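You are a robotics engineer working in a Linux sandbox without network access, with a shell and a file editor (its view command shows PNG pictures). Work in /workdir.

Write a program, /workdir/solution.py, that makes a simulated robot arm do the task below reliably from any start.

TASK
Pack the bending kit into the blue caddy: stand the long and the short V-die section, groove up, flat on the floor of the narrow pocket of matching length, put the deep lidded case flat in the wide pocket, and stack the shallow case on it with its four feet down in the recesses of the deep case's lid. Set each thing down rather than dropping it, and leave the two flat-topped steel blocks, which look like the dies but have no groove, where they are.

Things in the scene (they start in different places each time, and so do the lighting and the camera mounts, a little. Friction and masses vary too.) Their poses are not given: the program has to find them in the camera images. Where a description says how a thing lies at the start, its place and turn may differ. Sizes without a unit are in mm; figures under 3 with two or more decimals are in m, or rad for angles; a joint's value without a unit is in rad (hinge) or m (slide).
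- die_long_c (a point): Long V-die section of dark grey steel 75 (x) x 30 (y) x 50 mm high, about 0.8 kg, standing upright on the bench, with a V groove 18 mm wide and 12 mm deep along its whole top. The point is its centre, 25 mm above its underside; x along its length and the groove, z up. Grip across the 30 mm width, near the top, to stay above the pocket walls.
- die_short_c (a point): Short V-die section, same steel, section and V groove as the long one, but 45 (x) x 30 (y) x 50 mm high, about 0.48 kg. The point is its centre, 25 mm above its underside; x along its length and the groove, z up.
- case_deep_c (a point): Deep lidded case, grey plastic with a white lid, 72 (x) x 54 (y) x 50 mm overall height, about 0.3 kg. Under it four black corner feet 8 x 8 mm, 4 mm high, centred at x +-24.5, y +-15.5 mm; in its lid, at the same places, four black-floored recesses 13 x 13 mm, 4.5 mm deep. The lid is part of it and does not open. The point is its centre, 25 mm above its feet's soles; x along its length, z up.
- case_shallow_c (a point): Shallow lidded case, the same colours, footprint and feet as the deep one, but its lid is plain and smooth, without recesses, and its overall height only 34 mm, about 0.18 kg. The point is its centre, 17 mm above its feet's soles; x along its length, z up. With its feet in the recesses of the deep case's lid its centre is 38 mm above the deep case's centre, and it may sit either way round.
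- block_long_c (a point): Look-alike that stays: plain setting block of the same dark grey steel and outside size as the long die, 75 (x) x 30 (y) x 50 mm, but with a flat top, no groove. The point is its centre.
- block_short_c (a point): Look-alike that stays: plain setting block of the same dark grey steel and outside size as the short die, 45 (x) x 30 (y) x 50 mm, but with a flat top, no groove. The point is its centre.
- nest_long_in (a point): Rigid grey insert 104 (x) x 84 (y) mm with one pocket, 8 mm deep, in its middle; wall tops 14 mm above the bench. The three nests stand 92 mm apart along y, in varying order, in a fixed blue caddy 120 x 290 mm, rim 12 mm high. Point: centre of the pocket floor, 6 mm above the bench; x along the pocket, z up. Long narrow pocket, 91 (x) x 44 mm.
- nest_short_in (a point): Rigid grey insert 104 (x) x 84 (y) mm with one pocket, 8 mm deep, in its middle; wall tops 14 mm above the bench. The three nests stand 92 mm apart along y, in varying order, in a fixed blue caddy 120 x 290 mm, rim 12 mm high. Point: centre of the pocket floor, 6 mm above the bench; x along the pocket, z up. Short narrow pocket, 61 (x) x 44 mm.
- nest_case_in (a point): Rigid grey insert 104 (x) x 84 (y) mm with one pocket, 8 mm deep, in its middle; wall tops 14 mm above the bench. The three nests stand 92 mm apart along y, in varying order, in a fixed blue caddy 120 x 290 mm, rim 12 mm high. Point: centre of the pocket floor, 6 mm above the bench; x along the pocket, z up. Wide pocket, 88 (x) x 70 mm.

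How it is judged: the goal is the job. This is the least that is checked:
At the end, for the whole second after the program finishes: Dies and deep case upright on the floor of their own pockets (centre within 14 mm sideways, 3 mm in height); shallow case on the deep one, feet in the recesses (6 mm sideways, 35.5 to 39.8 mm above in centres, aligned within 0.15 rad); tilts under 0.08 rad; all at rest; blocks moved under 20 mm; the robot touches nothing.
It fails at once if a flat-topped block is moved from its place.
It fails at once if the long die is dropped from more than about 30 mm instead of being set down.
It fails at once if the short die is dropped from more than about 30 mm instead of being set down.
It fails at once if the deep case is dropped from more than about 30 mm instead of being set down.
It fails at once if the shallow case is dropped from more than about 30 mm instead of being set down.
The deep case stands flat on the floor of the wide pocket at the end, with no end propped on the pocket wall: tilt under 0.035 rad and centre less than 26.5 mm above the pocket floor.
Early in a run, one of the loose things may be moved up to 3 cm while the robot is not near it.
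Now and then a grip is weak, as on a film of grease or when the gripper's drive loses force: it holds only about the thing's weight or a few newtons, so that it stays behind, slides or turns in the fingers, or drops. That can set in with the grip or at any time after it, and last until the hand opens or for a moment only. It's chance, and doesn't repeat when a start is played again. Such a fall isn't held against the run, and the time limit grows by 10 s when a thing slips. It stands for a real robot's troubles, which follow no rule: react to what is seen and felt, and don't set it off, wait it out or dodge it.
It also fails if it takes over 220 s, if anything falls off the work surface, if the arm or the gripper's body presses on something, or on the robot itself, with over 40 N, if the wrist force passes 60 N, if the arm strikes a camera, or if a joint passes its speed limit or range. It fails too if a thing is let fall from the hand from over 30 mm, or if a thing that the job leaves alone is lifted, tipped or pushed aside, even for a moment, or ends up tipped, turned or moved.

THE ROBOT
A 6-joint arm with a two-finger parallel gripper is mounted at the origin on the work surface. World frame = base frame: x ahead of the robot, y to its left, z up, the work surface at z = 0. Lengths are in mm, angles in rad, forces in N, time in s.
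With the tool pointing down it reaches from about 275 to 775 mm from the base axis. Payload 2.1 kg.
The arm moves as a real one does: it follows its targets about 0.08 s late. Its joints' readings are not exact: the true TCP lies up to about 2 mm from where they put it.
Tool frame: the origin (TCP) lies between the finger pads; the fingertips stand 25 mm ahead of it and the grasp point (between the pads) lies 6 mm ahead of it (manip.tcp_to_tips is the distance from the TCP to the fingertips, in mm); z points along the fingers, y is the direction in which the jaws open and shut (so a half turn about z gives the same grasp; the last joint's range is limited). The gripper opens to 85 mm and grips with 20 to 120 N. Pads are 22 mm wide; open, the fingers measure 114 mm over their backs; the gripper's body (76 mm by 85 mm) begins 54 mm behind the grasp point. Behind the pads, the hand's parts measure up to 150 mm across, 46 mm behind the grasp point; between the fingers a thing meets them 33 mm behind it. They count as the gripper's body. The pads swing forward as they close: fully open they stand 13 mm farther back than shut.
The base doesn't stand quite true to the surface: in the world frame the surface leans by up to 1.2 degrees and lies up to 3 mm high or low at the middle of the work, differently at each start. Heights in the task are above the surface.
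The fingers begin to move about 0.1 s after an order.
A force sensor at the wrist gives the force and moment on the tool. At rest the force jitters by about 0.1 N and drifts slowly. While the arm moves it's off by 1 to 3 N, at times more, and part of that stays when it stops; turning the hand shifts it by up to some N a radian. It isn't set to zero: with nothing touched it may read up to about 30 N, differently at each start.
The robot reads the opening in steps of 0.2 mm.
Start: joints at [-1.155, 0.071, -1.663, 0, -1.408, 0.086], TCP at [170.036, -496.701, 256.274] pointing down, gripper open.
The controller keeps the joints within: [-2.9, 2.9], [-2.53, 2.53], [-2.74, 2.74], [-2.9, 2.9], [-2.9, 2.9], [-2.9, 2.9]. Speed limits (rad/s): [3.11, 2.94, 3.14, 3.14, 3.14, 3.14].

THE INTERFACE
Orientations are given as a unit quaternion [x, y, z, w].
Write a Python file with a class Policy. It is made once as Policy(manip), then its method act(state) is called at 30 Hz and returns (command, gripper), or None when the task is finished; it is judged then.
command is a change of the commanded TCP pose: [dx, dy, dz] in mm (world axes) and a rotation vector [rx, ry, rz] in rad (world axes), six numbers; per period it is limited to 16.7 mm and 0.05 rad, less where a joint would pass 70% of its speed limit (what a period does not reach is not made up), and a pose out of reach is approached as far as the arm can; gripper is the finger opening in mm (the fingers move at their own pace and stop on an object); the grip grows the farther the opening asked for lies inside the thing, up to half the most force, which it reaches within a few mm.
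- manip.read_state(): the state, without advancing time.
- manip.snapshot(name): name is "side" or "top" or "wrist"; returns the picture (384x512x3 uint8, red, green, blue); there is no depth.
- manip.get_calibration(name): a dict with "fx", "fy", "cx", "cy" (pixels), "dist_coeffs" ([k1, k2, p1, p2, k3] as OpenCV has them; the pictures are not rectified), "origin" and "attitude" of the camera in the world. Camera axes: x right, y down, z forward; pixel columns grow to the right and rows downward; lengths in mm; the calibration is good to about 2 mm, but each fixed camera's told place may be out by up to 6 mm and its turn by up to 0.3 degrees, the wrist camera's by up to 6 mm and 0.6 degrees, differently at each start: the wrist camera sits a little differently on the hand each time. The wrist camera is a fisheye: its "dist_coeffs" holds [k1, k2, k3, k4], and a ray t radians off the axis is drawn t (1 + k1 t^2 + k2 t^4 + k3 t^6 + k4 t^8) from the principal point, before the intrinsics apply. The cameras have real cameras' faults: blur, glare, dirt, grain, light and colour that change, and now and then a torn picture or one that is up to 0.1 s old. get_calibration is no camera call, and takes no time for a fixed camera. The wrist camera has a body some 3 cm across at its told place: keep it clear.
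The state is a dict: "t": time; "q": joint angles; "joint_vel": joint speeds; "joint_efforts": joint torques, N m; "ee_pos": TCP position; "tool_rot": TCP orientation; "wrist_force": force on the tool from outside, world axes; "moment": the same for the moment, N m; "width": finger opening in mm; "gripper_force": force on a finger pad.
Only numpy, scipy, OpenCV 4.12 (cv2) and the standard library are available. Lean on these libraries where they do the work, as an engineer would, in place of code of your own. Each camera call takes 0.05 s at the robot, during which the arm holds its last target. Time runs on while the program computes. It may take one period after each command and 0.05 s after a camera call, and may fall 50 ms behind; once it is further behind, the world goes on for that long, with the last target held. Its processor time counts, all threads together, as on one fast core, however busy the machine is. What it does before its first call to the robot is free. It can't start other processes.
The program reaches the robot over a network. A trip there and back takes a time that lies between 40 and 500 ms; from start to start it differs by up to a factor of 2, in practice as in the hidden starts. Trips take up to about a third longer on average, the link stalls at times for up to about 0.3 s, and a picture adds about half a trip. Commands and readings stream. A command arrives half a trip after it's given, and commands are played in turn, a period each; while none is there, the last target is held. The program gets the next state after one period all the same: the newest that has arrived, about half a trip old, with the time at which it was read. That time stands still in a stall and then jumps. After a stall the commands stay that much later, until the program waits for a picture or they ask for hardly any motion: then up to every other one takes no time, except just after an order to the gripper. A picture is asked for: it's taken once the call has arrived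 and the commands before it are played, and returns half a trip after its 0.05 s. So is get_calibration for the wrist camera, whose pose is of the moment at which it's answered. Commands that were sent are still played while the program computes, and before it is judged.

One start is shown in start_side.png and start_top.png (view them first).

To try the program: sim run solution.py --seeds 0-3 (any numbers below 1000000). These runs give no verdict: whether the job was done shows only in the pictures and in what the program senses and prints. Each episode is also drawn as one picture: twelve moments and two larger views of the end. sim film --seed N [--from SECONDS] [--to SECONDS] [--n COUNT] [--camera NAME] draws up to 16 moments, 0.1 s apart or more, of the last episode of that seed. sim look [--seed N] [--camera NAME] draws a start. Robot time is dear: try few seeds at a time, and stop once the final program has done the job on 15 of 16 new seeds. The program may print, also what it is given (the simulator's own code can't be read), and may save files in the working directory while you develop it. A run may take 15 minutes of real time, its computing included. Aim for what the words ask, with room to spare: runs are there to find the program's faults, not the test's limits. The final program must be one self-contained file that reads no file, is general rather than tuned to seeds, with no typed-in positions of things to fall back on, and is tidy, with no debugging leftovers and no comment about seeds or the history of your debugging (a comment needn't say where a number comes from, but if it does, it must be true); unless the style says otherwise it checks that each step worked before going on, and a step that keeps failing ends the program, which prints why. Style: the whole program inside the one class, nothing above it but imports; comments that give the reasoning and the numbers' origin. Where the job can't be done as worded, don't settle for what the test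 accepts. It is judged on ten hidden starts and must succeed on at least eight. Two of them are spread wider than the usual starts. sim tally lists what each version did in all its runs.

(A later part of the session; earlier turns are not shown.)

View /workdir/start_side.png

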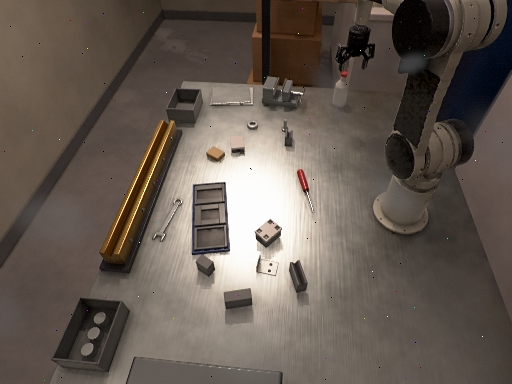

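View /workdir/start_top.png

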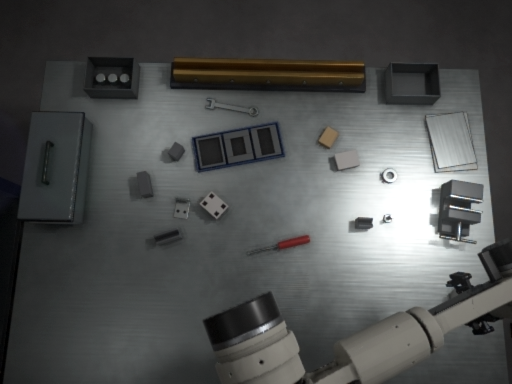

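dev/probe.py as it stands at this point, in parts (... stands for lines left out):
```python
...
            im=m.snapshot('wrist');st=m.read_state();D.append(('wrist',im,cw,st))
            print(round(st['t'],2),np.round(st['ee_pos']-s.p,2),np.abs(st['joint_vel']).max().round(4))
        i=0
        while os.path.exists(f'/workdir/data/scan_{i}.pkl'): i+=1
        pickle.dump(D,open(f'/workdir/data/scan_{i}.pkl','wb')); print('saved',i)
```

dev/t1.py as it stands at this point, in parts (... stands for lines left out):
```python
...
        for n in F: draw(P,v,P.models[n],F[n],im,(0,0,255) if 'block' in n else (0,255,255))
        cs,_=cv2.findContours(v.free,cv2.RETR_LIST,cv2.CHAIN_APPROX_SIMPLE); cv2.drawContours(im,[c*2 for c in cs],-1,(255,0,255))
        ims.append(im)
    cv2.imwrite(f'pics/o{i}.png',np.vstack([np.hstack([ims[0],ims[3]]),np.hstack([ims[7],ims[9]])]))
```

```bash
cd /workdir; cat > solution.py <<'E'
import itertools
from types import SimpleNamespace as Record

import cv2
import numpy as np
from scipy.optimize import least_squares
from scipy.spatial.transform import Rotation as Rot


class Policy:
    SIZE = {"long die": (75, 30, 50), "short die": (45, 30, 50), "deep case": (72, 54, 50),
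            "shallow case": (72, 54, 34), "long block": (75, 30, 50), "short block": (45, 30, 50)}
    POCKET = {"long die": (91, 44), "short die": (61, 44), "deep case": (88, 70)}
    ORDER = ("long die", "short die", "deep case", "shallow case")
    DOWN = np.diag([1.0, -1.0, -1.0, 1.0])
    AREA = (250, 770, -520, 520)
    CLEAR = 125
    FOUND = 0.42

    class Failed(Exception):
        """A step cannot be completed; the message says why."""

    def __init__(self, manip):
        cv2.setNumThreads(1)
        self.manip = manip
        self.models = {name: self.part_model(name) for name in self.SIZE}
        self.where = {}
        self.opening = 85.0
        self.steps = self.job()

    def act(self, state):
        self.state = state
        try:
            command = next(self.steps, None)
        except self.Failed as reason:
            print(f"Stopped at {state['t']:.0f} s: {reason}")
            return None
        return None if command is None else (command, self.opening)

    def say(self, text):
        print(f"{self.state['t']:5.1f} s  {text}")

    def note(self, *a):
        pass

    # ------------------------------------------------------------------ the job
    def job(self):
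        self.start(self.manip.get_calibration("wrist"), self.manip.read_state())
        yield from self.survey()
        for name in self.ORDER:
            yield from self.pack(name)
        self.say("done")

    def survey(self):
        views = yield from self.sweep()
        self.find_caddy(views)
        close = []
        for x, z, yaw in ((0, 190, -1.57), (-30, 110, 0), (0, 190, 1.57)):
            yield from self.move(self.hand(self.caddy[:3, 3] + (x, 0, z), yaw))
            close.append((yield from self.look()))
        self.calibrate(views, close)
        self.find_parts(views + close)

    def sweep(self):
        views = []
        for x, ys in ((390, (-330, -110, 110, 330)), (570, (330, 110, -110, -330))):
            for y in ys:
                yield from self.move(self.hand((x, y, 250), 0))
                views.append((yield from self.look(6)))
        return views

    def goal(self, name):
        if name == "shallow case":
            return self.upright(self.where["deep case"], 6 + 25 + 38)
        return self.caddy @ self.pose((0, 92 * (self.nests.index(name) - 1), 6 + 25))

    def pack(self, name):
        for attempt in range(5):
            yield from self.locate(name)
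            if self.in_place(name):
                self.say(f"{name} is in place")
                return
            yield from self.transfer(name)
        raise self.Failed(f"the {name} is not in place")

    def in_place(self, name):
        off = np.linalg.inv(self.goal(name)) @ self.where[name]
        self.note("in_place", name, off[:3, 3], Rot.from_matrix(off[:3, :3]).as_rotvec())
        room = 3 if name == "shallow case" else 8
        return np.abs(off[:2, 3]).max() < room and abs(off[2, 3]) < 2.2 and off[2, 2] > np.cos(0.05)

    def locate(self, name):
        T, model = self.where[name], self.models[name]
        yaw = self.nearest_yaw(self.yaw_of(T), T[:3, 3])
        top = T[2, 3] + self.SIZE[name][2] / 2
        above = self.hand((*T[:2, 3], top + 50), yaw)
        stops = [above @ self.pose((-55, 25, -60)), above]
        if np.linalg.norm(self.commanded()[:2, 3] - T[:2, 3]) < 30:
            yield from self.move(above)
            stops.reverse()
        self.opening = 85.0
        views = []
        for stop in stops:
            yield from self.move(stop)
            views.append((yield from self.look()))
        T = self.fit(views, model, T, (3, 3, 2, 0.01, 0.01, 0.05))
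        score = self.score(views, model, T)
        self.note("locate", name, score, T[:3, 3], T[:3, 3] - self.where[name][:3, 3])
        if score < self.FOUND:
            box = (T[0, 3] - 90, T[0, 3] + 90, T[1, 3] - 90, T[1, 3] + 90)
            score, T = max(self.search(views, name, box, 5), key=lambda c: c[0])
            T = self.fit(views, model, T, (3, 3, 2, 0.01, 0.01, 0.05))
            self.note("search", name, score, T[:3, 3])
            if score < self.FOUND:
                raise self.Failed(f"cannot find the {name}")
        self.where[name] = T

    def transfer(self, name):
        T, model = self.where[name], self.models[name]
        lx, ly, lz = self.SIZE[name]
        yaw = self.nearest_yaw(self.yaw_of(T), T[:3, 3])
        tips = max(lz - 30, 13)
        grasp = self.hand((*T[:2, 3], T[2, 3] - lz / 2 + tips + self.tip(ly)), yaw)
        self.opening = ly + 12.0
        yield from self.move(self.raised(grasp, lz - tips + 12))
        yield from self.fingers(ly + 12)
        yield from self.move(grasp, 120)
        yield from self.wait(6)
        yield from self.fingers(ly - 8)
        self.note("gripped", self.state["width"], self.state["gripper_force"])
        held = np.linalg.inv(self.current()) @ T
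        yield from self.move(self.raised(grasp, 10), 50)
        view = yield from self.look()
        held = self.in_hand(view, name, held)
        yield from self.move(self.raised(grasp, 72), 200)
        goal = self.goal(name)
        flips = [goal @ self.pose(r=(0, 0, a)) for a in (0, np.pi)]
        goal = min(flips, key=lambda G: abs(self.yaw_of(G @ np.linalg.inv(held))))
        floor = goal[2, 3] - lz / 2
        yield from self.move(self.raised(goal, max(72 - floor, 20)) @ np.linalg.inv(held), 300)
        yield from self.move(self.raised(goal, 16) @ np.linalg.inv(held), 150)
        view = yield from self.look()
        held = self.in_hand(view, name, held)
        target = goal @ np.linalg.inv(held)
        yield from self.move(self.raised(target, 14), 50)
        yield from self.move(self.raised(target, 6 if name == "shallow case" else 3), 40)
        yield from self.wait(6)
        self.sync()
        base = self.state["wrist_force"][2]
        for i in range(150):
            if self.state["wrist_force"][2] - base > 5:
                break
            yield from self.step(self.raised(self.commanded(), -0.08))
        self.note("contact", self.current()[:3, 3] - target[:3, 3], self.commanded()[:3, 3] - target[:3, 3])
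        yield from self.wait(6)
        self.sync()
        self.note("rest", self.current()[:3, 3] - target[:3, 3], self.state["wrist_force"][2] - base)
        self.where[name] = self.current() @ held
        yield from self.fingers(ly + 12)

    def in_hand(self, view, name, held):
        tool = np.linalg.inv(self.bench) @ view.tool
        T = self.fit([view], self.models[name], tool @ held, (3, 1, 3, 0.005, 0.03, 0.02), tool[:3, :3])
        new = np.linalg.inv(tool) @ T
        self.note("in_hand", name, self.score([view], self.models[name], T), new[:3, 3], new[:3, 3] - held[:3, 3], Rot.from_matrix(new[:3, :3] @ held[:3, :3].T).as_rotvec())
        self.note("draw", view, name, T)
        return new

    # ------------------------------------------------------------------ motion
    def start(self, cal, state):
        self.K = np.array([[cal["fx"], 0, cal["cx"]], [0, cal["fy"], cal["cy"]], [0, 0, 1]])
        self.D = np.array(cal["dist_coeffs"], float)[:4]
        self.target = self.tool_pose(state)
        self.told_mount = np.linalg.inv(self.target) @ self.pose(cal["origin"], Rot.from_quat(cal["attitude"]).as_rotvec())
        self.calib = np.zeros(9)
        self.mount, self.bench = self.frames(self.calib)

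    def commanded(self):
        return np.linalg.inv(self.bench) @ self.target

    def current(self):
        return np.linalg.inv(self.bench) @ self.tool_pose(self.state)

    def step(self, T):
        T = self.bench @ T
        turn = Rot.from_matrix(T[:3, :3] @ self.target[:3, :3].T).as_rotvec()
        shift = T[:3, 3] - self.target[:3, 3]
        self.target = T
        yield np.r_[shift, turn]

    def move(self, goal, speed=400):
        start = self.commanded()
        yaws = [self.yaw_of(T) for T in (start, goal)]
        leans = [Rot.from_matrix((self.pose(r=(0, 0, -a)) @ T @ self.DOWN)[:3, :3]).as_rotvec() for a, T in zip(yaws, (start, goal))]
        a, b = (np.r_[T[:3, 3], lean, yaw] for T, lean, yaw in zip((start, goal), leans, yaws))
        length, angle = np.linalg.norm((b - a)[:3]), np.linalg.norm((b - a)[3:])
        seconds = max(1.5 * length / speed, 1.5 * angle / 1.3, np.sqrt(6 * length / 1200), np.sqrt(6 * angle / 5))
        for u in np.linspace(0, 1, int(np.ceil(30 * seconds)) + 2)[1:]:
            c = a + (b - a) * u * u * (3 - 2 * u)
            yield from self.step(self.pose(c[:3], (0, 0, c[6])) @ self.pose(r=c[3:6]) @ self.DOWN)

    def wait(self, periods):
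        for _ in range(periods):
            yield np.zeros(6)

    def sync(self):
        self.manip.get_calibration("wrist")
        self.state = self.manip.read_state()

    def fingers(self, opening):
        self.opening = float(opening)
        yield from self.wait(8)
        self.sync()
        widths = []
        for _ in range(60):
            widths.append((self.state["t"], self.state["width"]))
            earlier = [w for t, w in widths if t < self.state["t"] - 0.12]
            if abs(self.state["width"] - opening) < 1.5 or earlier and abs(earlier[-1] - self.state["width"]) < 0.3:
                break
            yield from self.wait(1)

    def look(self, settle=10):
        yield from self.wait(settle)
        rgb = self.manip.snapshot("wrist")
        self.state = self.manip.read_state()
        return self.make_view(rgb, self.state)

    # ------------------------------------------------------------------ geometry
    @staticmethod
    def pose(p=(0, 0, 0), r=(0, 0, 0)):
        T = np.eye(4)
        T[:3, :3] = cv2.Rodrigues(np.array(r, float))[0]
        T[:3, 3] = p
        return T

    @staticmethod
    def apply(T, pts):
        return pts @ T[:3, :3].T + T[:3, 3]

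    @staticmethod
    def yaw_of(T):
        return np.arctan2(T[1, 0], T[0, 0])

    @staticmethod
    def nearest_yaw(yaw, place):
        middle = 0.5 * np.arctan2(place[1], place[0])
        return middle + (yaw - middle + np.pi / 2) % np.pi - np.pi / 2

    def hand(self, p, yaw):
        return self.pose(p, (0, 0, yaw)) @ self.DOWN

    def raised(self, T, dz):
        return self.pose((0, 0, dz)) @ T

    def upright(self, T, z):
        return self.pose((*T[:2, 3], z), (0, 0, self.yaw_of(T)))

    def tip(self, width):
        return self.manip.tcp_to_tips - 13 * (width / 85) ** 2.5

    def tool_pose(self, state):
        return self.pose(state["ee_pos"], Rot.from_quat(state["tool_rot"]).as_rotvec())

    def frames(self, c):
        mount = self.told_mount @ self.pose(c[:3], c[3:6])
        middle = self.pose((500, 0, 0))
        return mount, middle @ self.pose((0, 0, c[6]), (c[7], c[8], 0)) @ np.linalg.inv(middle)

    def project(self, pts):
        flat = pts.reshape(-1, 3)
        rays = flat[:, :2] / np.maximum(flat[:, 2:], 1.0)
        return cv2.fisheye.distortPoints(rays[None], self.K, self.D).reshape(pts.shape[:-1] + (2,))

    def camera(self, view):
        """The camera's pose in the bench frame."""
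        return np.linalg.inv(self.bench) @ view.tool @ self.mount

    # ------------------------------------------------------------------ models
    @staticmethod
    def rim(cx, cy, lx, ly, z, step, group):
        """The four edges of a level rectangle; step is +1 if it is brighter inside, -1 if darker."""
        corners = [(cx + a * lx / 2, cy + b * ly / 2, z) for a, b in ((1, -1), (1, 1), (-1, 1), (-1, -1))]
        return [(corners[i - 1], corners[i], (0, 0, 1), (0, 0, 1), step, group, False) for i in range(4)]

    def part_model(self, name):
        x, y, z = np.array(self.SIZE[name]) / 2
        low = 4 - z if "case" in name else -z
        groove = [(9, z), (0, z - 12), (-9, z)] if "die" in name else []
        outline = [(-y, low), (y, low), (y, z), *groove, (-y, z)]
        edges, normals = [], []
        for (y0, z0), (y1, z1) in zip(outline, outline[1:] + outline[:1]):
            normals.append(np.array([0, z1 - z0, y0 - y1]) / np.hypot(y1 - y0, z1 - z0))
            for s, group in ((1, "front"), (-1, "back")):
                edges.append(((s * x, y0, z0), (s * x, y1, z1), normals[-1], (s, 0, 0), 0, group, False))
        for i, (y0, z0) in enumerate(outline):
            group = "mark" if abs(y0) < y else "left" if y0 > 0 else "right"
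            edges.append(((-x, y0, z0), (x, y0, z0), normals[i - 1], normals[i], 0, group, y0 == 0))
        if name == "deep case":
            for a, b in itertools.product((-24.5, 24.5), (-15.5, 15.5)):
                edges += self.rim(a, b, 13, 13, z, -1, "mark")
        return self.cut_up(edges, 26)

    def caddy_model(self, nests):
        edges = []
        for k, name in enumerate(nests):
            edges += self.rim(0, 92 * (k - 1), 104, 84, 14, 1, "nest")
            edges += self.rim(0, 92 * (k - 1), *self.POCKET[name], 14, -1, name)
        return self.cut_up(edges, 45)

    @staticmethod
    def cut_up(edges, longest):
        rows = []
        for a, b, *rest in edges:
            cuts = np.linspace(a, b, int(np.ceil(np.linalg.norm(np.subtract(b, a)) / longest)) + 1)
            rows += [(p, q, *rest) for p, q in zip(cuts, cuts[1:])]
        a, b, n1, n2, step, group, hollow = (np.array(c) for c in zip(*rows))
        return Record(a=a, b=b, n1=n1, n2=n2, step=step, group=group, hollow=hollow, mid=(a + b) / 2)

    # ------------------------------------------------------------------ pictures
    def make_view(self, rgb, state):
        grey = cv2.cvtColor(rgb, cv2.COLOR_RGB2GRAY)
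        median = cv2.medianBlur(grey, 3)
        grey = np.where(cv2.absdiff(grey, median) > 25, median, grey).astype(np.float32)
        return Record(rgb=rgb, grey=cv2.GaussianBlur(grey, (0, 0), 0.6), tool=self.tool_pose(state),
                      width=state["width"], free=self.hand_mask(state["width"]))

    def hand_mask(self, width):
        w, tip = width / 2, self.tip(width)
        boxes = [((-17, 17), (-43, 43), (-70, -48))]
        for s in (-1, 1):
            boxes += [((-11, 11), (s * w, s * (w + 8)), (tip - 38, tip)),
                      ((-8, 8), (s * (w + 6), s * (w + 14)), (tip - 45, tip - 15)),
                      ((-13, 13), (s * (w + 2), s * (w + 32)), (tip - 75, tip - 42)),
                      ((-19, 19), (s * min(w, 15), s * (w + 10)), (tip - 75, tip - 48))]
        free = np.full((384, 512), 255, np.uint8)
        for box in boxes:
            px = self.project(self.apply(np.linalg.inv(self.mount), np.array(list(itertools.product(*box)), float)))
            cv2.fillConvexPoly(free, cv2.convexHull(px.round().astype(np.int32)), 0)
        free = cv2.erode(free, cv2.getStructuringElement(cv2.MORPH_ELLIPSE, (13, 13)))
        free[:3] = free[-3:] = free[:, :3] = free[:, -3:] = 0
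        return free

    @staticmethod
    def sample(image, px, how=cv2.INTER_LINEAR):
        flat = px.reshape(px.shape[0], -1, 2).astype(np.float32)
        return cv2.remap(image, flat, None, how).reshape(px.shape[:-1] + image.shape[2:])

    def measure(self, view, model, T, reach):
        """Find each visible edge piece within `reach` pixels of where pose T puts it."""
        to_cam = np.linalg.inv(self.camera(view)) @ T
        if to_cam[2, 3] < 0.5 * np.linalg.norm(to_cam[:3, 3]):
            return None
        sight = np.linalg.inv(to_cam)[:3, 3] - model.mid
        sight /= np.linalg.norm(sight, axis=1, keepdims=True)
        f1, f2 = (sight * model.n1).sum(1), (sight * model.n2).sum(1)
        facing = np.where(model.hollow, np.minimum(f1, f2), np.maximum(f1, f2)) > 0.12
        along = np.linspace(0.1, 0.9, 11)[None, :, None]
        px = self.project(self.apply(to_cam, model.a[:, None] + along * (model.b - model.a)[:, None]))
        span = px[:, -1] - px[:, 0]
        size = np.linalg.norm(span, axis=1)
        idx = np.flatnonzero(facing & (size > 4) & (self.sample(view.free, px, cv2.INTER_NEAREST).min(1) > 0))
        if len(idx) < 3:
            return None
        px, size = px[idx], size[idx]
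        normal = np.c_[span[idx, 1], -span[idx, 0]] / size[:, None]
        offsets = np.arange(-reach - 4, reach + 4.1, 0.5)
        strip = self.sample(view.grey, px[:, :, None] + offsets[:, None] * normal[:, None, None])
        slope = strip[..., 2:] - strip[..., :-2]
        offsets = offsets[1:-1]
        mean = slope.mean(1)
        step = model.step[idx, None]
        height = np.where(step == 0, np.abs(mean), np.maximum(step * mean, 0))
        noise = np.sqrt(slope.var(1).mean(1)) * 0.5 + 0.3
        peak = np.zeros(height.shape, bool)
        peak[:, 1:-1] = (height[:, 1:-1] > height[:, :-2]) & (height[:, 1:-1] >= height[:, 2:])
        merit = peak * (np.abs(offsets) <= reach) * np.sqrt(height) * np.exp(-(offsets / reach) ** 2)
        k = merit.argmax(1).clip(1, len(offsets) - 2)
        rows = np.arange(len(idx))
        left, top, right = (height[rows, k + j] for j in (-1, 0, 1))
        shift = offsets[k] + 0.25 * (right - left) / np.maximum(2 * top - left - right, 1e-6)
        found = merit.max(1) > 0
        shift = np.where(found, shift, 0)
        clarity = found * top ** 2 / (top ** 2 + (2 * noise) ** 2 + (0.7 * np.median(np.abs(mean), axis=1)) ** 2)
        return Record(view=view, group=model.group[idx], points=model.mid[idx], normal=normal, shift=shift, clarity=clarity, size=size,
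                      target=(px[:, 5] * normal).sum(1) + shift, weight=clarity * np.sqrt(np.minimum(size, 25) / 25))

    def measure_all(self, views, model, T, reach):
        return [m for m in (self.measure(v, model, T, reach) for v in views) if m is not None]

    @staticmethod
    def joined(seen, *fields):
        return (np.concatenate([getattr(m, f) for m in seen]) for f in fields)

    def nudge(self, T, d):
        """T moved by d: a shift and a turn about its own centre, both in bench axes."""
        out = self.pose(T[:3, 3] + d[:3], d[3:])
        out[:3, :3] = out[:3, :3] @ T[:3, :3]
        return out

    def fit(self, views, model, T, sigma, axes=np.eye(3), reaches=(4, 2.5, 1.5)):
        """Fit a pose to the edges seen; sigma is how far each of its six coordinates may stray (0: fixed)."""
        basis = (np.kron(np.eye(2), axes) * sigma)[:, np.array(sigma) > 0]
        x = np.zeros(basis.shape[1])
        for reach in reaches:
            seen = self.measure_all(views, model, self.nudge(T, basis @ x), reach)
            if not seen:
                break
            to_cam = np.repeat([np.linalg.inv(self.camera(m.view)) for m in seen], [len(m.size) for m in seen], 0)
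            points, normal, target, weight = self.joined(seen, "points", "normal", "target", "weight")

            def residual(x):
                pts = np.einsum("nij,nj->ni", to_cam[:, :3, :3], self.apply(self.nudge(T, basis @ x), points)) + to_cam[:, :3, 3]
                return np.r_[weight * self.soften((self.project(pts) * normal).sum(1) - target, reach / 3), x]
            x = least_squares(residual, x, max_nfev=5, ftol=1e-2).x
        return self.nudge(T, basis @ x)

    @staticmethod
    def soften(error, scale):
        """Cauchy loss on pixel errors, in units of 0.4 px of noise."""
        return np.sign(error) * scale * np.sqrt(np.log1p((error / scale) ** 2)) / 0.4

    def support(self, views, model, T):
        """For each group of edges, the share of its visible length that the pictures confirm."""
        seen = self.measure_all(views, model, T, 2)
        if not seen:
            return {}
        group, size, clarity, shift = self.joined(seen, "group", "size", "clarity", "shift")
        confirmed = size * clarity * np.exp(-0.5 * shift ** 2)
        return {g: (confirmed[group == g].sum() + 0.3 * 8) / (size[group == g].sum() + 8) for g in np.unique(model.group)}

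    def score(self, views, model, T):
        shares = list(self.support(views, model, T).values())
        return np.exp(np.log(shares).mean()) if shares else 0.0

    def edge_map(self, views, z, box, cell):
        """Edge directions (as doubled angles) of all views, laid over each other on the level z."""
        xs, ys = np.arange(box[0], box[1], cell), np.arange(box[2], box[3], cell)
        # Only every third cell is projected; the map in between is smooth enough to interpolate.
        gx, gy = np.meshgrid(*(c[0] + cell * np.arange(-2, len(c) + 5, 3.0) for c in (xs, ys)))
        grid = np.dstack([gx, gy, np.full(gx.shape, z)])
        field = np.zeros((len(ys), len(xs), 2), np.float32)
        count = np.zeros((len(ys), len(xs)), np.float32)
        for view in views:
            cam = self.camera(view)
            px = self.project(self.apply(np.linalg.inv(cam), grid)).astype(np.float32)
            px = cv2.resize(px, None, fx=3, fy=3)[3:3 + len(ys), 3:3 + len(xs)]
            free = cv2.erode(self.sample(view.free, px, cv2.INTER_NEAREST), np.ones((3, 3), np.uint8)) > 0
            if not free.any():
                continue
            pixel = (cam[2, 3] - z) / self.K[0, 0]
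            flat = self.sample(cv2.GaussianBlur(view.grey, (0, 0), 0.45 * cell / pixel), px)
            gx, gy = cv2.Sobel(flat, -1, 1, 0) / 8, cv2.Sobel(flat, -1, 0, 1) / 8
            power = gx * gx + gy * gy
            scale = free / (power + cv2.blur(power, (7, 7)) * 0.5 + 0.5)
            field += np.dstack([(gx * gx - gy * gy) * scale, 2 * gx * gy * scale])
            count += free
        return Record(field=field / (count[..., None] + 0.7), xs=xs, ys=ys, cell=cell)

    def candidates(self, edges, model, rest, yaws):
        """The poses at which the model's top edges match the edge map, best first."""
        a, b = self.apply(rest, model.a), self.apply(rest, model.b)
        on_top = np.maximum(a[:, 2], b[:, 2]) > np.r_[a, b][:, 2].max() - 0.1
        on_top &= np.abs(a[:, 2] - b[:, 2]) < 13
        on_top &= np.linalg.norm((b - a)[:, :2], axis=1) > 1
        a, b = a[on_top, :2], b[on_top, :2]
        half = int(np.linalg.norm(np.r_[a, b], axis=1).max() / edges.cell) + 2
        field = cv2.copyMakeBorder(edges.field, *[half] * 4, cv2.BORDER_CONSTANT)
        pts = (a[:, None] + np.linspace(0.02, 0.98, 25)[:, None] * (b - a)[:, None]).reshape(-1, 2) @ (1, 1j)
        run = np.repeat((b - a) @ (1, 1j), 25)
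        lengthwise = np.abs(run.real) > np.abs(run.imag)
        share = np.abs(run) / np.where(lengthwise, np.abs(run[lengthwise]).sum(), np.abs(run[~lengthwise]).sum()) / 2
        scores = []
        for yaw in yaws:
            at = (pts * np.exp(1j * yaw) / edges.cell).round() + half * (1 + 1j)
            vote = -share * np.exp(2j * (np.angle(run) + yaw))
            template = np.zeros((2 * half + 1, 2 * half + 1, 2), np.float32)
            np.add.at(template, (at.imag.astype(int), at.real.astype(int)), np.c_[vote.real, vote.imag])
            scores.append(cv2.matchTemplate(field, template, cv2.TM_CCORR))
        best, which = np.max(scores, 0), np.argmax(scores, 0)
        rows, cols = np.nonzero(best == cv2.dilate(best, np.ones((9, 9), np.uint8)))
        order = np.argsort(-best[rows, cols])[:200]
        return [(best[r, c], self.pose((edges.xs[c], edges.ys[r], 0), (0, 0, yaws[which[r, c]])) @ rest) for r, c in zip(rows[order], cols[order])]

    def search(self, views, name, box, count, allowed=lambda T: True):
        model, height = self.models[name], self.SIZE[name][2]
        rough = self.candidates(self.edge_map(views, height, box, 2), model, self.pose((0, 0, height / 2)), np.arange(0, np.pi, np.pi / 36))
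        poses = [self.fit(views, model, T, (4, 4, 1, 0, 0, 0.1), reaches=(4, 2)) for T in [T for _, T in rough if allowed(T)][:count]]
        return [(self.score(views, model, T), T) for T in poses]

    def find_caddy(self, views):
        edges = self.edge_map(views, 14, (300, 760, -350, 350), 3)
        best = []
        for nests in itertools.permutations(self.POCKET):
            if nests < nests[::-1]:
                best.append((*self.candidates(edges, self.caddy_model(nests), np.eye(4), np.arange(-np.pi, np.pi, 0.04))[0], nests))
        self.note("caddy", [b[0] for b in best])
        _, self.caddy, self.nests = max(best, key=lambda b: b[0])
        self.models["caddy"] = self.caddy_model(self.nests)

    def calibrate(self, views, close):
        model, (x, y) = self.models["caddy"], self.caddy[:2, 3]
        seen = []
        for view in close:
            edges = self.edge_map([view], 14, (x - 170, x + 170, y - 180, y + 180), 2)
            T = self.candidates(edges, model, np.eye(4), self.yaw_of(self.caddy) + np.arange(-0.04, 0.05, 0.02))[0][1]
            T = self.fit([view], model, T, (5, 5, 6, 0.02, 0.02, 0.03), reaches=(6, 4, 2))
            seen += [("caddy", m) for m in self.measure_all([view], model, T, 2)]
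        self.caddy = self.adjust(seen, {"caddy": self.caddy}, 3)["caddy"]
        for reach in (4, 2):
            seen = [("caddy", m) for m in self.measure_all(views + close, model, self.caddy, reach)]
            self.caddy = self.adjust(seen, {"caddy": self.caddy}, reach / 3)["caddy"]
        self.note("calib", self.calib[:3], np.degrees(self.calib[3:6]), self.calib[6], np.degrees(self.calib[7:]), self.score(close, model, self.caddy))
        for view in views + close:
            view.free = self.hand_mask(view.width)

    def outline(self, name, T):
        size = (120, 290, 0) if name == "caddy" else self.SIZE[name]
        corners = self.apply(T, np.array(list(itertools.product((-0.5, 0.5), repeat=3))) * size)
        return cv2.convexHull(corners[:, :2].astype(np.float32))

    def overlap(self, name, T, others):
        mine = self.outline(name, T)
        return any(cv2.intersectConvexConvex(mine, self.outline(n, U))[0] > 100 for n, U in others.items())

    def find_parts(self, views):
        known = {"caddy": self.caddy}
        for group in (["deep case"], ["shallow case"], ["long die", "long block", "short die", "short block"]):
            found = [(s, n, T) for n in group for s, T in self.search(views, n, self.AREA, 10, lambda T: not self.overlap(n, T, known))]
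            found.sort(key=lambda c: -c[0] - 0.05 * ("die" in c[1]) - 0.05 * ("long" in c[1]))
            for s, n, T in found:
                new = n not in known and not self.overlap(n, T, known)
                if s > 0.36 or new:
                    self.note("cand", "*" if new else "x" if self.overlap(n, T, known) else "RIVAL", n, s, T[:2, 3], self.yaw_of(T), np.array(list(self.support(views, self.models[n], T).values())))
                if new and s > self.FOUND:
                    known[n] = T
        seen = [(n, m) for n, T in known.items() for m in self.measure_all(views, self.models[n], T, 2)]
        self.where = self.adjust(seen, known, 0.7)
        self.caddy = self.where.pop("caddy")
        self.note("calib", self.calib[:3], np.degrees(self.calib[3:6]), self.calib[6], np.degrees(self.calib[7:]))

    def adjust(self, sightings, poses, scale):
        """Bundle adjustment of camera mount, bench plane and the places of the things seen."""
        names = list(poses)
        seen = [m for _, m in sightings]
        views = {id(m.view): m.view for m in seen}
        counts = [len(m.size) for m in seen]
        thing = np.repeat([names.index(n) for n, _ in sightings], counts)
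        shot = np.repeat([list(views).index(id(m.view)) for m in seen], counts)
        points, normal, target, weight = self.joined(seen, "points", "normal", "target", "weight")
        sigma = np.array([3.5] * 3 + [0.006] * 3 + [2, 0.012, 0.012])
        tools = np.linalg.inv([v.tool for v in views.values()])
        n = 9 + 3 * len(names)
        level = [self.upright(poses[k], self.SIZE[k][2] / 2 if k in self.SIZE else 0) for k in names]

        def placed(x):
            return [self.nudge(T, np.array([d[0], d[1], 0, 0, 0, d[2] / 50])) for T, d in zip(level, x[9:n].reshape(-1, 3))]

        def residual(x):
            mount, bench = self.frames(x[:9] * sigma)
            chain = (np.linalg.inv(mount) @ tools @ bench)[:, None] @ np.array(placed(x))[None]
            T = chain[shot, thing]
            pts = np.einsum("nij,nj->ni", T[:, :3, :3], points) + T[:, :3, 3] + 0.3 * x[n:].reshape(-1, 3)[shot]
            return np.r_[weight * self.soften((self.project(pts) * normal).sum(1) - target, scale), x[:9], 0.01 * x[9:n], x[n:]]
        x = np.r_[self.calib / sigma, np.zeros(3 * (len(names) + len(views)))]
        x = least_squares(residual, x, max_nfev=8, ftol=1e-3).x
        self.calib = x[:9] * sigma
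        self.mount, self.bench = self.frames(self.calib)
        return dict(zip(names, placed(x)))
E
cat > dev/off.py <<'E'
import sys,pickle,time,os; sys.path.insert(0,'/workdir')
os.environ['OPENBLAS_NUM_THREADS']='1'
from solution import *
np.set_printoptions(precision=2,suppress=True,linewidth=200)
def fmt(a): return [('%.2f'%x if isinstance(x,(float,np.floating)) else x) for x in a]
def draw(P,v,name,T,im,col=(0,255,255),k=2):
    model=P.models[name]; m=P.measure(v,model,T,2)
    if m is None: return
    idx=[int(np.argmin(np.abs(model.mid-p).sum(1))) for p in m.points]
    C=np.linalg.inv(P.camera(v))@T
    a=P.project(P.apply(C,model.a[idx]));b=P.project(P.apply(C,model.b[idx]))
    for p,q in zip(a,b): cv2.line(im,tuple(((p*k+(k-1)/2)*16).astype(int)),tuple(((q*k+(k-1)/2)*16).astype(int)),col,1,cv2.LINE_AA,4)
def canvas(v,k=2):
    im=cv2.resize(v.rgb[...,::-1],None,fx=k,fy=k,interpolation=cv2.INTER_CUBIC)
    cs,_=cv2.findContours(v.free,cv2.RETR_LIST,cv2.CHAIN_APPROX_SIMPLE); cv2.drawContours(im,[c*k for c in cs],-1,(255,0,255)); return im
def make():
    P=Policy(Record(tcp_to_tips=25.)); P.note=lambda *a: print(*fmt(a)) if a[0]!='draw' else None; P.state={'t':0}; return P
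if __name__=='__main__':
  for i in range(5):
    D=pickle.load(open(f'data/scan_{i}.pkl','rb'))
    P=make();P.start(D[2][2],D[2][3]); print('=====',i)
    V=[P.make_view(d[1],d[3]) for d in D[3:]]
    t=time.process_time(); P.find_caddy(V[:8]);t1=time.process_time(); P.calibrate(V[:8],V[8:]);t2=time.process_time(); P.find_parts(V); print(t1-t,t2-t1,time.process_time()-t2)
    ims=[]
    for v in V:
        im=canvas(v); draw(P,v,'caddy',P.caddy,im,(0,255,0))
        for n,T in P.where.items(): draw(P,v,n,T,im,(0,0,255) if 'block' in n else (0,255,255))
        ims.append(im)
    cv2.imwrite(f'pics/o{i}.png',np.vstack([np.hstack([ims[0],ims[3]]),np.hstack([ims[7],ims[9]])]))
E
python3 dev/off.py
```

View /workdir/pics/o4.png

```text
===== 0
caddy [np.float32(0.54045063), np.float32(0.436853), np.float32(0.39270595)]
calib [ 0.06  0.9  -1.46] [0.27 0.06 0.09] -0.53 [-0.33  0.52] 0.94
cand * deep case 0.70 [566.22 342.48] 2.92 [0.52 0.61 0.68 0.9  0.87]
cand x deep case 0.46 [555.37 335.6 ] 1.35 [0.32 0.79 0.54 0.39 0.4 ]
cand x deep case 0.38 [562.27 324.78] 2.93 [0.41 0.51 0.42 0.16 0.57]
cand * shallow case 0.66 [ 413.5  -216.86] 0.08 [0.8  0.59 0.63 0.65]
cand RIVAL shallow case 0.43 [ 536.11 -333.31] 0.16 [0.44 0.34 0.39 0.6 ]
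cand RIVAL shallow case 0.40 [ 538.04 -344.55] 0.20 [0.48 0.36 0.34 0.42]
cand RIVAL shallow case 0.36 [526.67 256.92] -0.03 [0.17 0.5  0.49 0.4 ]
cand * short die 0.73 [373.09 269.27] 0.53 [0.71 0.71 0.85 0.73 0.65]
cand * long block 0.72 [521.02 263.55] -0.05 [0.79 0.67 0.72 0.7 ]
cand x short block 0.67 [373.47 269.73] 0.54 [0.63 0.56 0.85 0.66]
cand * long die 0.48 [ 432.44 -331.65] 0.84 [0.44 0.35 0.55 0.71 0.43]
cand x long die 0.47 [373.12 269.3 ] 0.53 [0.28 0.43 0.7  0.53 0.51]
cand x long die 0.43 [386.57 276.96] 0.52 [0.74 0.12 0.66 0.49 0.5 ]
cand x long block 0.46 [372.88 269.34] 0.54 [0.27 0.45 0.69 0.52]
cand x long die 0.39 [520.93 263.58] -0.04 [0.63 0.58 0.72 0.05 0.7 ]
cand x short block 0.47 [506.32 264.23] 3.09 [0.11 0.82 0.75 0.73]
cand x short block 0.46 [535.8  262.93] 3.10 [0.69 0.12 0.73 0.74]
cand RIVAL long block 0.39 [ 530.89 -354.68] 0.17 [0.34 0.48 0.5  0.29]
cand x short die 0.38 [386.39 249.88] 0.53 [0.45 0.24 0.74 0.37 0.25]
cand x long block 0.37 [508.66 264.11] -0.04 [0.38 0.11 0.69 0.64]
cand RIVAL long block 0.37 [ 536.54 -334.58] 0.17 [0.36 0.34 0.38 0.39]
cand * short block 0.34 [ 458.34 -276.24] 1.61 [0.46 0.26 0.31 0.35]
cand * short block 0.32 [391.05 245.38] 0.55 [0.32 0.32 0.78 0.13]
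cand * short block 0.29 [406.1  353.62] 1.56 [0.1  0.29 0.54 0.41]
cand * short block 0.28 [659.61 230.86] 2.04 [0.21 0.33 0.29 0.32]
cand * short block 0.28 [525.98 233.11] -0.04 [0.21 0.28 0.59 0.19]
cand * short block 0.26 [504.25 234.27] 3.08 [0.19 0.38 0.11 0.63]
cand * short block 0.17 [342.51 -56.27] 0.01 [0.4  0.3  0.1  0.07]
calib [ 0.16  0.88 -1.53] [0.27 0.05 0.08] -0.56 [-0.24  0.41]
2.304821015 0.23256604900000033 4.512143355
===== 1
caddy [np.float32(0.4362875), np.float32(0.5017718), np.float32(0.58987117)]
calib [-0.63 -0.52  0.41] [ 0.26  0.28 -0.17] 0.19 [ 0.27 -1.14] 0.91
cand * deep case 0.60 [594.31 244.34] 1.75 [0.5  0.38 0.57 0.89 0.79]
cand RIVAL deep case 0.42 [ 622.57 -264.87] 1.57 [0.42 0.45 0.56 0.27 0.46]
cand RIVAL deep case 0.37 [ 613.55 -243.61] 0.02 [0.27 0.75 0.27 0.2  0.61]
cand * shallow case 0.75 [442.3  342.76] 0.83 [0.66 0.6  0.95 0.85]
cand RIVAL shallow case 0.47 [ 614.72 -252.92] 0.02 [0.45 0.65 0.24 0.72]
cand * long block 0.75 [473.02 218.98] -0.03 [0.71 0.69 0.85 0.75]
cand * long die 0.60 [ 438.22 -161.23] 0.40 [0.5  0.63 0.57 0.7  0.63]
cand * short die 0.59 [ 410.7  -288.27] 1.99 [0.53 0.67 0.77 0.58 0.46]
cand * short block 0.59 [ 576.36 -397.47] 0.36 [0.81 0.31 0.62 0.78]
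cand RIVAL long die 0.45 [ 624.75 -255.79] 0.00 [0.42 0.53 0.41 0.38 0.51]
cand x short block 0.54 [ 410.7  -288.27] 1.99 [0.45 0.53 0.78 0.46]
cand RIVAL short die 0.49 [ 627.11 -238.14] -3.14 [0.74 0.18 0.54 0.57 0.7 ]
cand RIVAL long block 0.48 [ 612.3  -256.33] 0.01 [0.32 0.76 0.41 0.55]
cand RIVAL long die 0.41 [ 624.74 -280.54] -0.01 [0.45 0.45 0.4  0.44 0.31]
cand RIVAL long die 0.40 [ 612.58 -248.89] -0.00 [0.28 0.74 0.29 0.28 0.59]
cand RIVAL long block 0.44 [ 624.87 -256.27] 0.00 [0.36 0.5  0.43 0.48]
cand RIVAL long block 0.44 [ 612.49 -248.34] 0.01 [0.28 0.67 0.35 0.56]
cand x long block 0.42 [ 590.39 -392.17] 0.36 [0.8  0.14 0.45 0.61]
cand RIVAL long die 0.36 [534.16 466.16] 1.59 [0.11 0.3  0.65 0.61 0.5 ]
cand x short block 0.45 [488.06 218.58] 3.11 [0.69 0.09 0.72 0.86]
cand x short block 0.44 [457.97 219.35] 3.12 [0.08 0.71 0.82 0.83]
cand x long block 0.38 [485.9  218.65] 3.12 [0.31 0.13 0.67 0.77]
cand RIVAL long block 0.38 [472.2  189.24] -0.02 [0.3  0.34 0.59 0.34]
cand RIVAL short block 0.37 [ 627.35 -256.11] -0.01 [0.06 0.79 0.59 0.63]
calib [-0.64 -0.44  0.24] [ 0.27  0.28 -0.16] 0.13 [ 0.29 -1.28]
2.2247713749999996 0.20286315800000132 4.68028964
===== 2
caddy [np.float32(0.42084193), np.float32(0.52917403), np.float32(0.45705035)]
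calib [-0.86 -5.53 -2.53] [-0.01 -0.1  -0.53] -0.31 [ 0.64 -0.19] 0.94
cand * deep case 0.61 [ 623.7  -258.61] 0.25 [0.57 0.74 0.33 0.84 0.73]
cand x deep case 0.42 [ 634.61 -264.19] 1.82 [0.39 0.33 0.44 0.31 0.74]
cand * shallow case 0.71 [410.61 347.11] 0.45 [0.81 0.58 0.9  0.6 ]
cand x shallow case 0.42 [406.19 335.14] 2.01 [0.48 0.82 0.78 0.1 ]
cand * long die 0.69 [665.7  135.45] 1.55 [0.73 0.77 0.43 0.81 0.81]
cand * short die 0.61 [ 526.61 -301.05] 0.10 [0.71 0.6  0.65 0.59 0.51]
cand x long block 0.60 [665.24 135.4 ] 1.55 [0.64 0.53 0.51 0.76]
cand * short block 0.63 [ 535.22 -224.07] 0.74 [0.64 0.61 0.54 0.75]
cand x short die 0.56 [666.   150.38] 1.55 [0.27 0.77 0.43 0.77 0.82]
cand x short die 0.54 [665.26 120.53] 1.55 [0.72 0.22 0.45 0.81 0.78]
cand x short block 0.57 [ 526.54 -301.34] 0.10 [0.61 0.51 0.68 0.49]
cand * long block 0.50 [667.4  511.49] 3.11 [0.52 0.56 0.44 0.48]
cand RIVAL short block 0.49 [ 285.05 -339.25] 2.69 [0.66 0.3  0.7  0.42]
cand x short block 0.49 [665.68 150.1 ] 1.55 [0.29 0.56 0.44 0.8 ]
cand RIVAL long die 0.38 [481.51 456.4 ] 1.57 [0.25 0.22 0.48 0.54 0.54]
cand RIVAL short block 0.46 [ 295.93 -335.28] 1.11 [0.75 0.33 0.3  0.61]
cand RIVAL short block 0.39 [ 559.26 -408.62] 3.01 [0.29 0.34 0.48 0.52]
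calib [-0.76 -5.33 -2.45] [ 0.02 -0.12 -0.54] -0.31 [ 0.68 -0.2 ]
2.4429241609999988 0.2209998750000004 4.446522988000002
===== 3
caddy [np.float32(0.40461943), np.float32(0.4916086), np.float32(0.43118963)]
calib [-1.48  3.23 -1.61] [ 0.01  0.05 -0.54] -0.79 [ 0.97 -0.09] 0.93
cand * deep case 0.61 [420.95 362.26] 1.29 [0.54 0.57 0.61 0.91 0.5 ]
cand RIVAL deep case 0.39 [619.89 461.09] 1.55 [0.19 0.69 0.53 0.19 0.69]
cand x deep case 0.37 [416.08 344.84] 1.30 [0.33 0.48 0.64 0.14 0.5 ]
cand * shallow case 0.71 [ 333.14 -338.52] 2.13 [0.84 0.6  0.88 0.59]
cand RIVAL shallow case 0.44 [620.58 467.81] 1.57 [0.18 0.6  0.43 0.81]
cand RIVAL shallow case 0.43 [448.07 230.12] 3.11 [0.32 0.68 0.53 0.3 ]
cand RIVAL shallow case 0.42 [638.63 467.23] 1.57 [0.17 0.79 0.75 0.32]
cand RIVAL shallow case 0.42 [601.9  468.63] 1.56 [0.23 0.6  0.49 0.49]
cand RIVAL shallow case 0.40 [583.38 469.98] 1.53 [0.24 0.54 0.33 0.61]
cand * long block 0.73 [ 381.66 -210.71] 0.28 [0.68 0.78 0.74 0.74]
cand * long die 0.64 [546.63 427.33] 1.94 [0.68 0.83 0.76 0.74 0.35]
cand * short die 0.65 [ 677.91 -294.42] 2.44 [0.7  0.66 0.45 0.85 0.66]
cand * short block 0.62 [547.46 264.51] 2.90 [0.6  0.6  0.78 0.53]
cand x long block 0.56 [546.92 426.87] 1.94 [0.68 0.58 0.78 0.33]
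cand RIVAL long block 0.51 [627.   458.95] 1.56 [0.29 0.77 0.73 0.42]
cand RIVAL short block 0.54 [661.29 473.32] 1.58 [0.23 0.75 0.79 0.62]
cand RIVAL long die 0.42 [620.73 458.98] 1.55 [0.3  0.32 0.5  0.48 0.59]
cand x short die 0.47 [541.24 441.23] 1.94 [0.18 0.84 0.78 0.74 0.26]
cand x long block 0.45 [562.53 260.82] 2.90 [0.27 0.66 0.6  0.39]
cand RIVAL short die 0.45 [661.32 473.35] 1.58 [0.24 0.34 0.79 0.45 0.62]
cand RIVAL long die 0.36 [594.2  460.32] 1.54 [0.22 0.25 0.45 0.47 0.52]
cand x long block 0.40 [532.26 268.1 ] 2.91 [0.69 0.19 0.55 0.37]
cand RIVAL short die 0.38 [637.23 474.2 ] 1.59 [0.21 0.33 0.55 0.63 0.33]
cand x short block 0.43 [ 395.85 -206.46] 0.27 [0.07 0.79 0.77 0.8 ]
cand RIVAL short die 0.37 [620.35 476.73] 1.50 [0.25 0.41 0.27 0.51 0.51]
cand RIVAL long block 0.37 [454.34 233.32] -0.03 [0.38 0.25 0.36 0.56]
cand x short block 0.39 [ 367.51 -214.74] 0.30 [0.72 0.07 0.64 0.74]
cand RIVAL short block 0.37 [ 675.91 -200.96] 0.10 [0.47 0.32 0.33 0.4 ]
calib [-1.52  3.01 -1.64] [-0.03  0.05 -0.53] -0.78 [ 1.01 -0.01]
2.207176918000002 0.2282337479999974 4.532721181000003
===== 4
caddy [np.float32(0.39033055), np.float32(0.47741127), np.float32(0.4019245)]
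calib [-1.89 -2.58  4.37] [ 0.2   0.16 -0.08] 1.59 [0.26 0.7 ] 0.93
cand * deep case 0.70 [448.4  354.53] 2.94 [0.55 0.73 0.55 0.9  0.86]
cand * shallow case 0.63 [338.53 386.92] 1.16 [0.45 0.73 0.82 0.59]
cand RIVAL shallow case 0.38 [ 663.5  -263.42] 0.43 [0.36 0.3  0.34 0.58]
cand RIVAL shallow case 0.37 [ 371.51 -291.77] 2.24 [0.23 0.43 0.62 0.3 ]
cand * long block 0.65 [663.46 223.18] 0.70 [0.73 0.58 0.56 0.75]
cand * short die 0.64 [549.69 363.58] 0.45 [0.73 0.68 0.45 0.72 0.67]
cand * short block 0.64 [392.02 255.78] 2.94 [0.67 0.69 0.52 0.7 ]
cand x long die 0.45 [535.62 357.02] 0.43 [0.3  0.74 0.3  0.51 0.53]
cand RIVAL long block 0.49 [ 655.7  -268.02] 0.42 [0.39 0.38 0.58 0.69]
cand * long die 0.41 [ 662.4  -265.37] 0.43 [0.4  0.2  0.53 0.41 0.62]
cand x long block 0.44 [408.12 253.02] 2.97 [0.33 0.81 0.34 0.4 ]
cand x short block 0.48 [674.87 232.83] 0.72 [0.23 0.59 0.59 0.67]
cand RIVAL short block 0.48 [ 655.64 -267.95] 0.43 [0.31 0.31 0.63 0.84]
cand x short block 0.47 [652.13 213.48] 0.70 [0.73 0.16 0.57 0.74]
cand RIVAL short die 0.42 [ 657.82 -267.24] 0.40 [0.15 0.39 0.66 0.46 0.76]
cand * long die 0.37 [ 373.26 -299.54] 2.28 [0.46 0.42 0.36 0.31 0.33]
cand x long block 0.42 [376.87 258.6 ] 2.95 [0.7  0.2  0.42 0.51]
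cand x long die 0.37 [663.43 223.24] 0.70 [0.6  0.4  0.56 0.07 0.76]
cand * long die 0.34 [ 645.76 -246.8 ] 0.42 [0.33 0.4  0.25 0.26 0.51]
cand x short die 0.39 [559.63 341.78] 0.44 [0.33 0.34 0.71 0.44 0.25]
cand x short die 0.39 [391.86 255.82] 2.94 [0.58 0.58 0.52 0.07 0.7 ]
cand RIVAL long block 0.38 [ 651.47 -259.04] 0.44 [0.32 0.44 0.58 0.27]
cand RIVAL short die 0.38 [ 366.75 -287.8 ] 2.24 [0.27 0.31 0.67 0.42 0.34]
cand RIVAL long block 0.36 [ 645.52 -246.99] 0.42 [0.39 0.34 0.26 0.52]
cand x short block 0.41 [552.23 357.52] 0.46 [0.41 0.5  0.89 0.16]
cand RIVAL short block 0.39 [ 440.33 -244.95] 1.58 [0.35 0.37 0.33 0.56]
cand * long die 0.24 [457.41 311.13] 0.04 [0.2  0.34 0.31 0.14 0.24]
cand * long die 0.22 [404.04 206.31] -0.02 [0.18 0.39 0.17 0.23 0.19]
cand * long die 0.19 [ 636.23 -414.23] -0.05 [0.36 0.27 0.18 0.09 0.18]
calib [-2.05 -2.45  4.4 ] [ 0.22  0.18 -0.08] 1.59 [0.22 0.74]
2.330964390000002 0.21832206200000215 4.426343022999994
```

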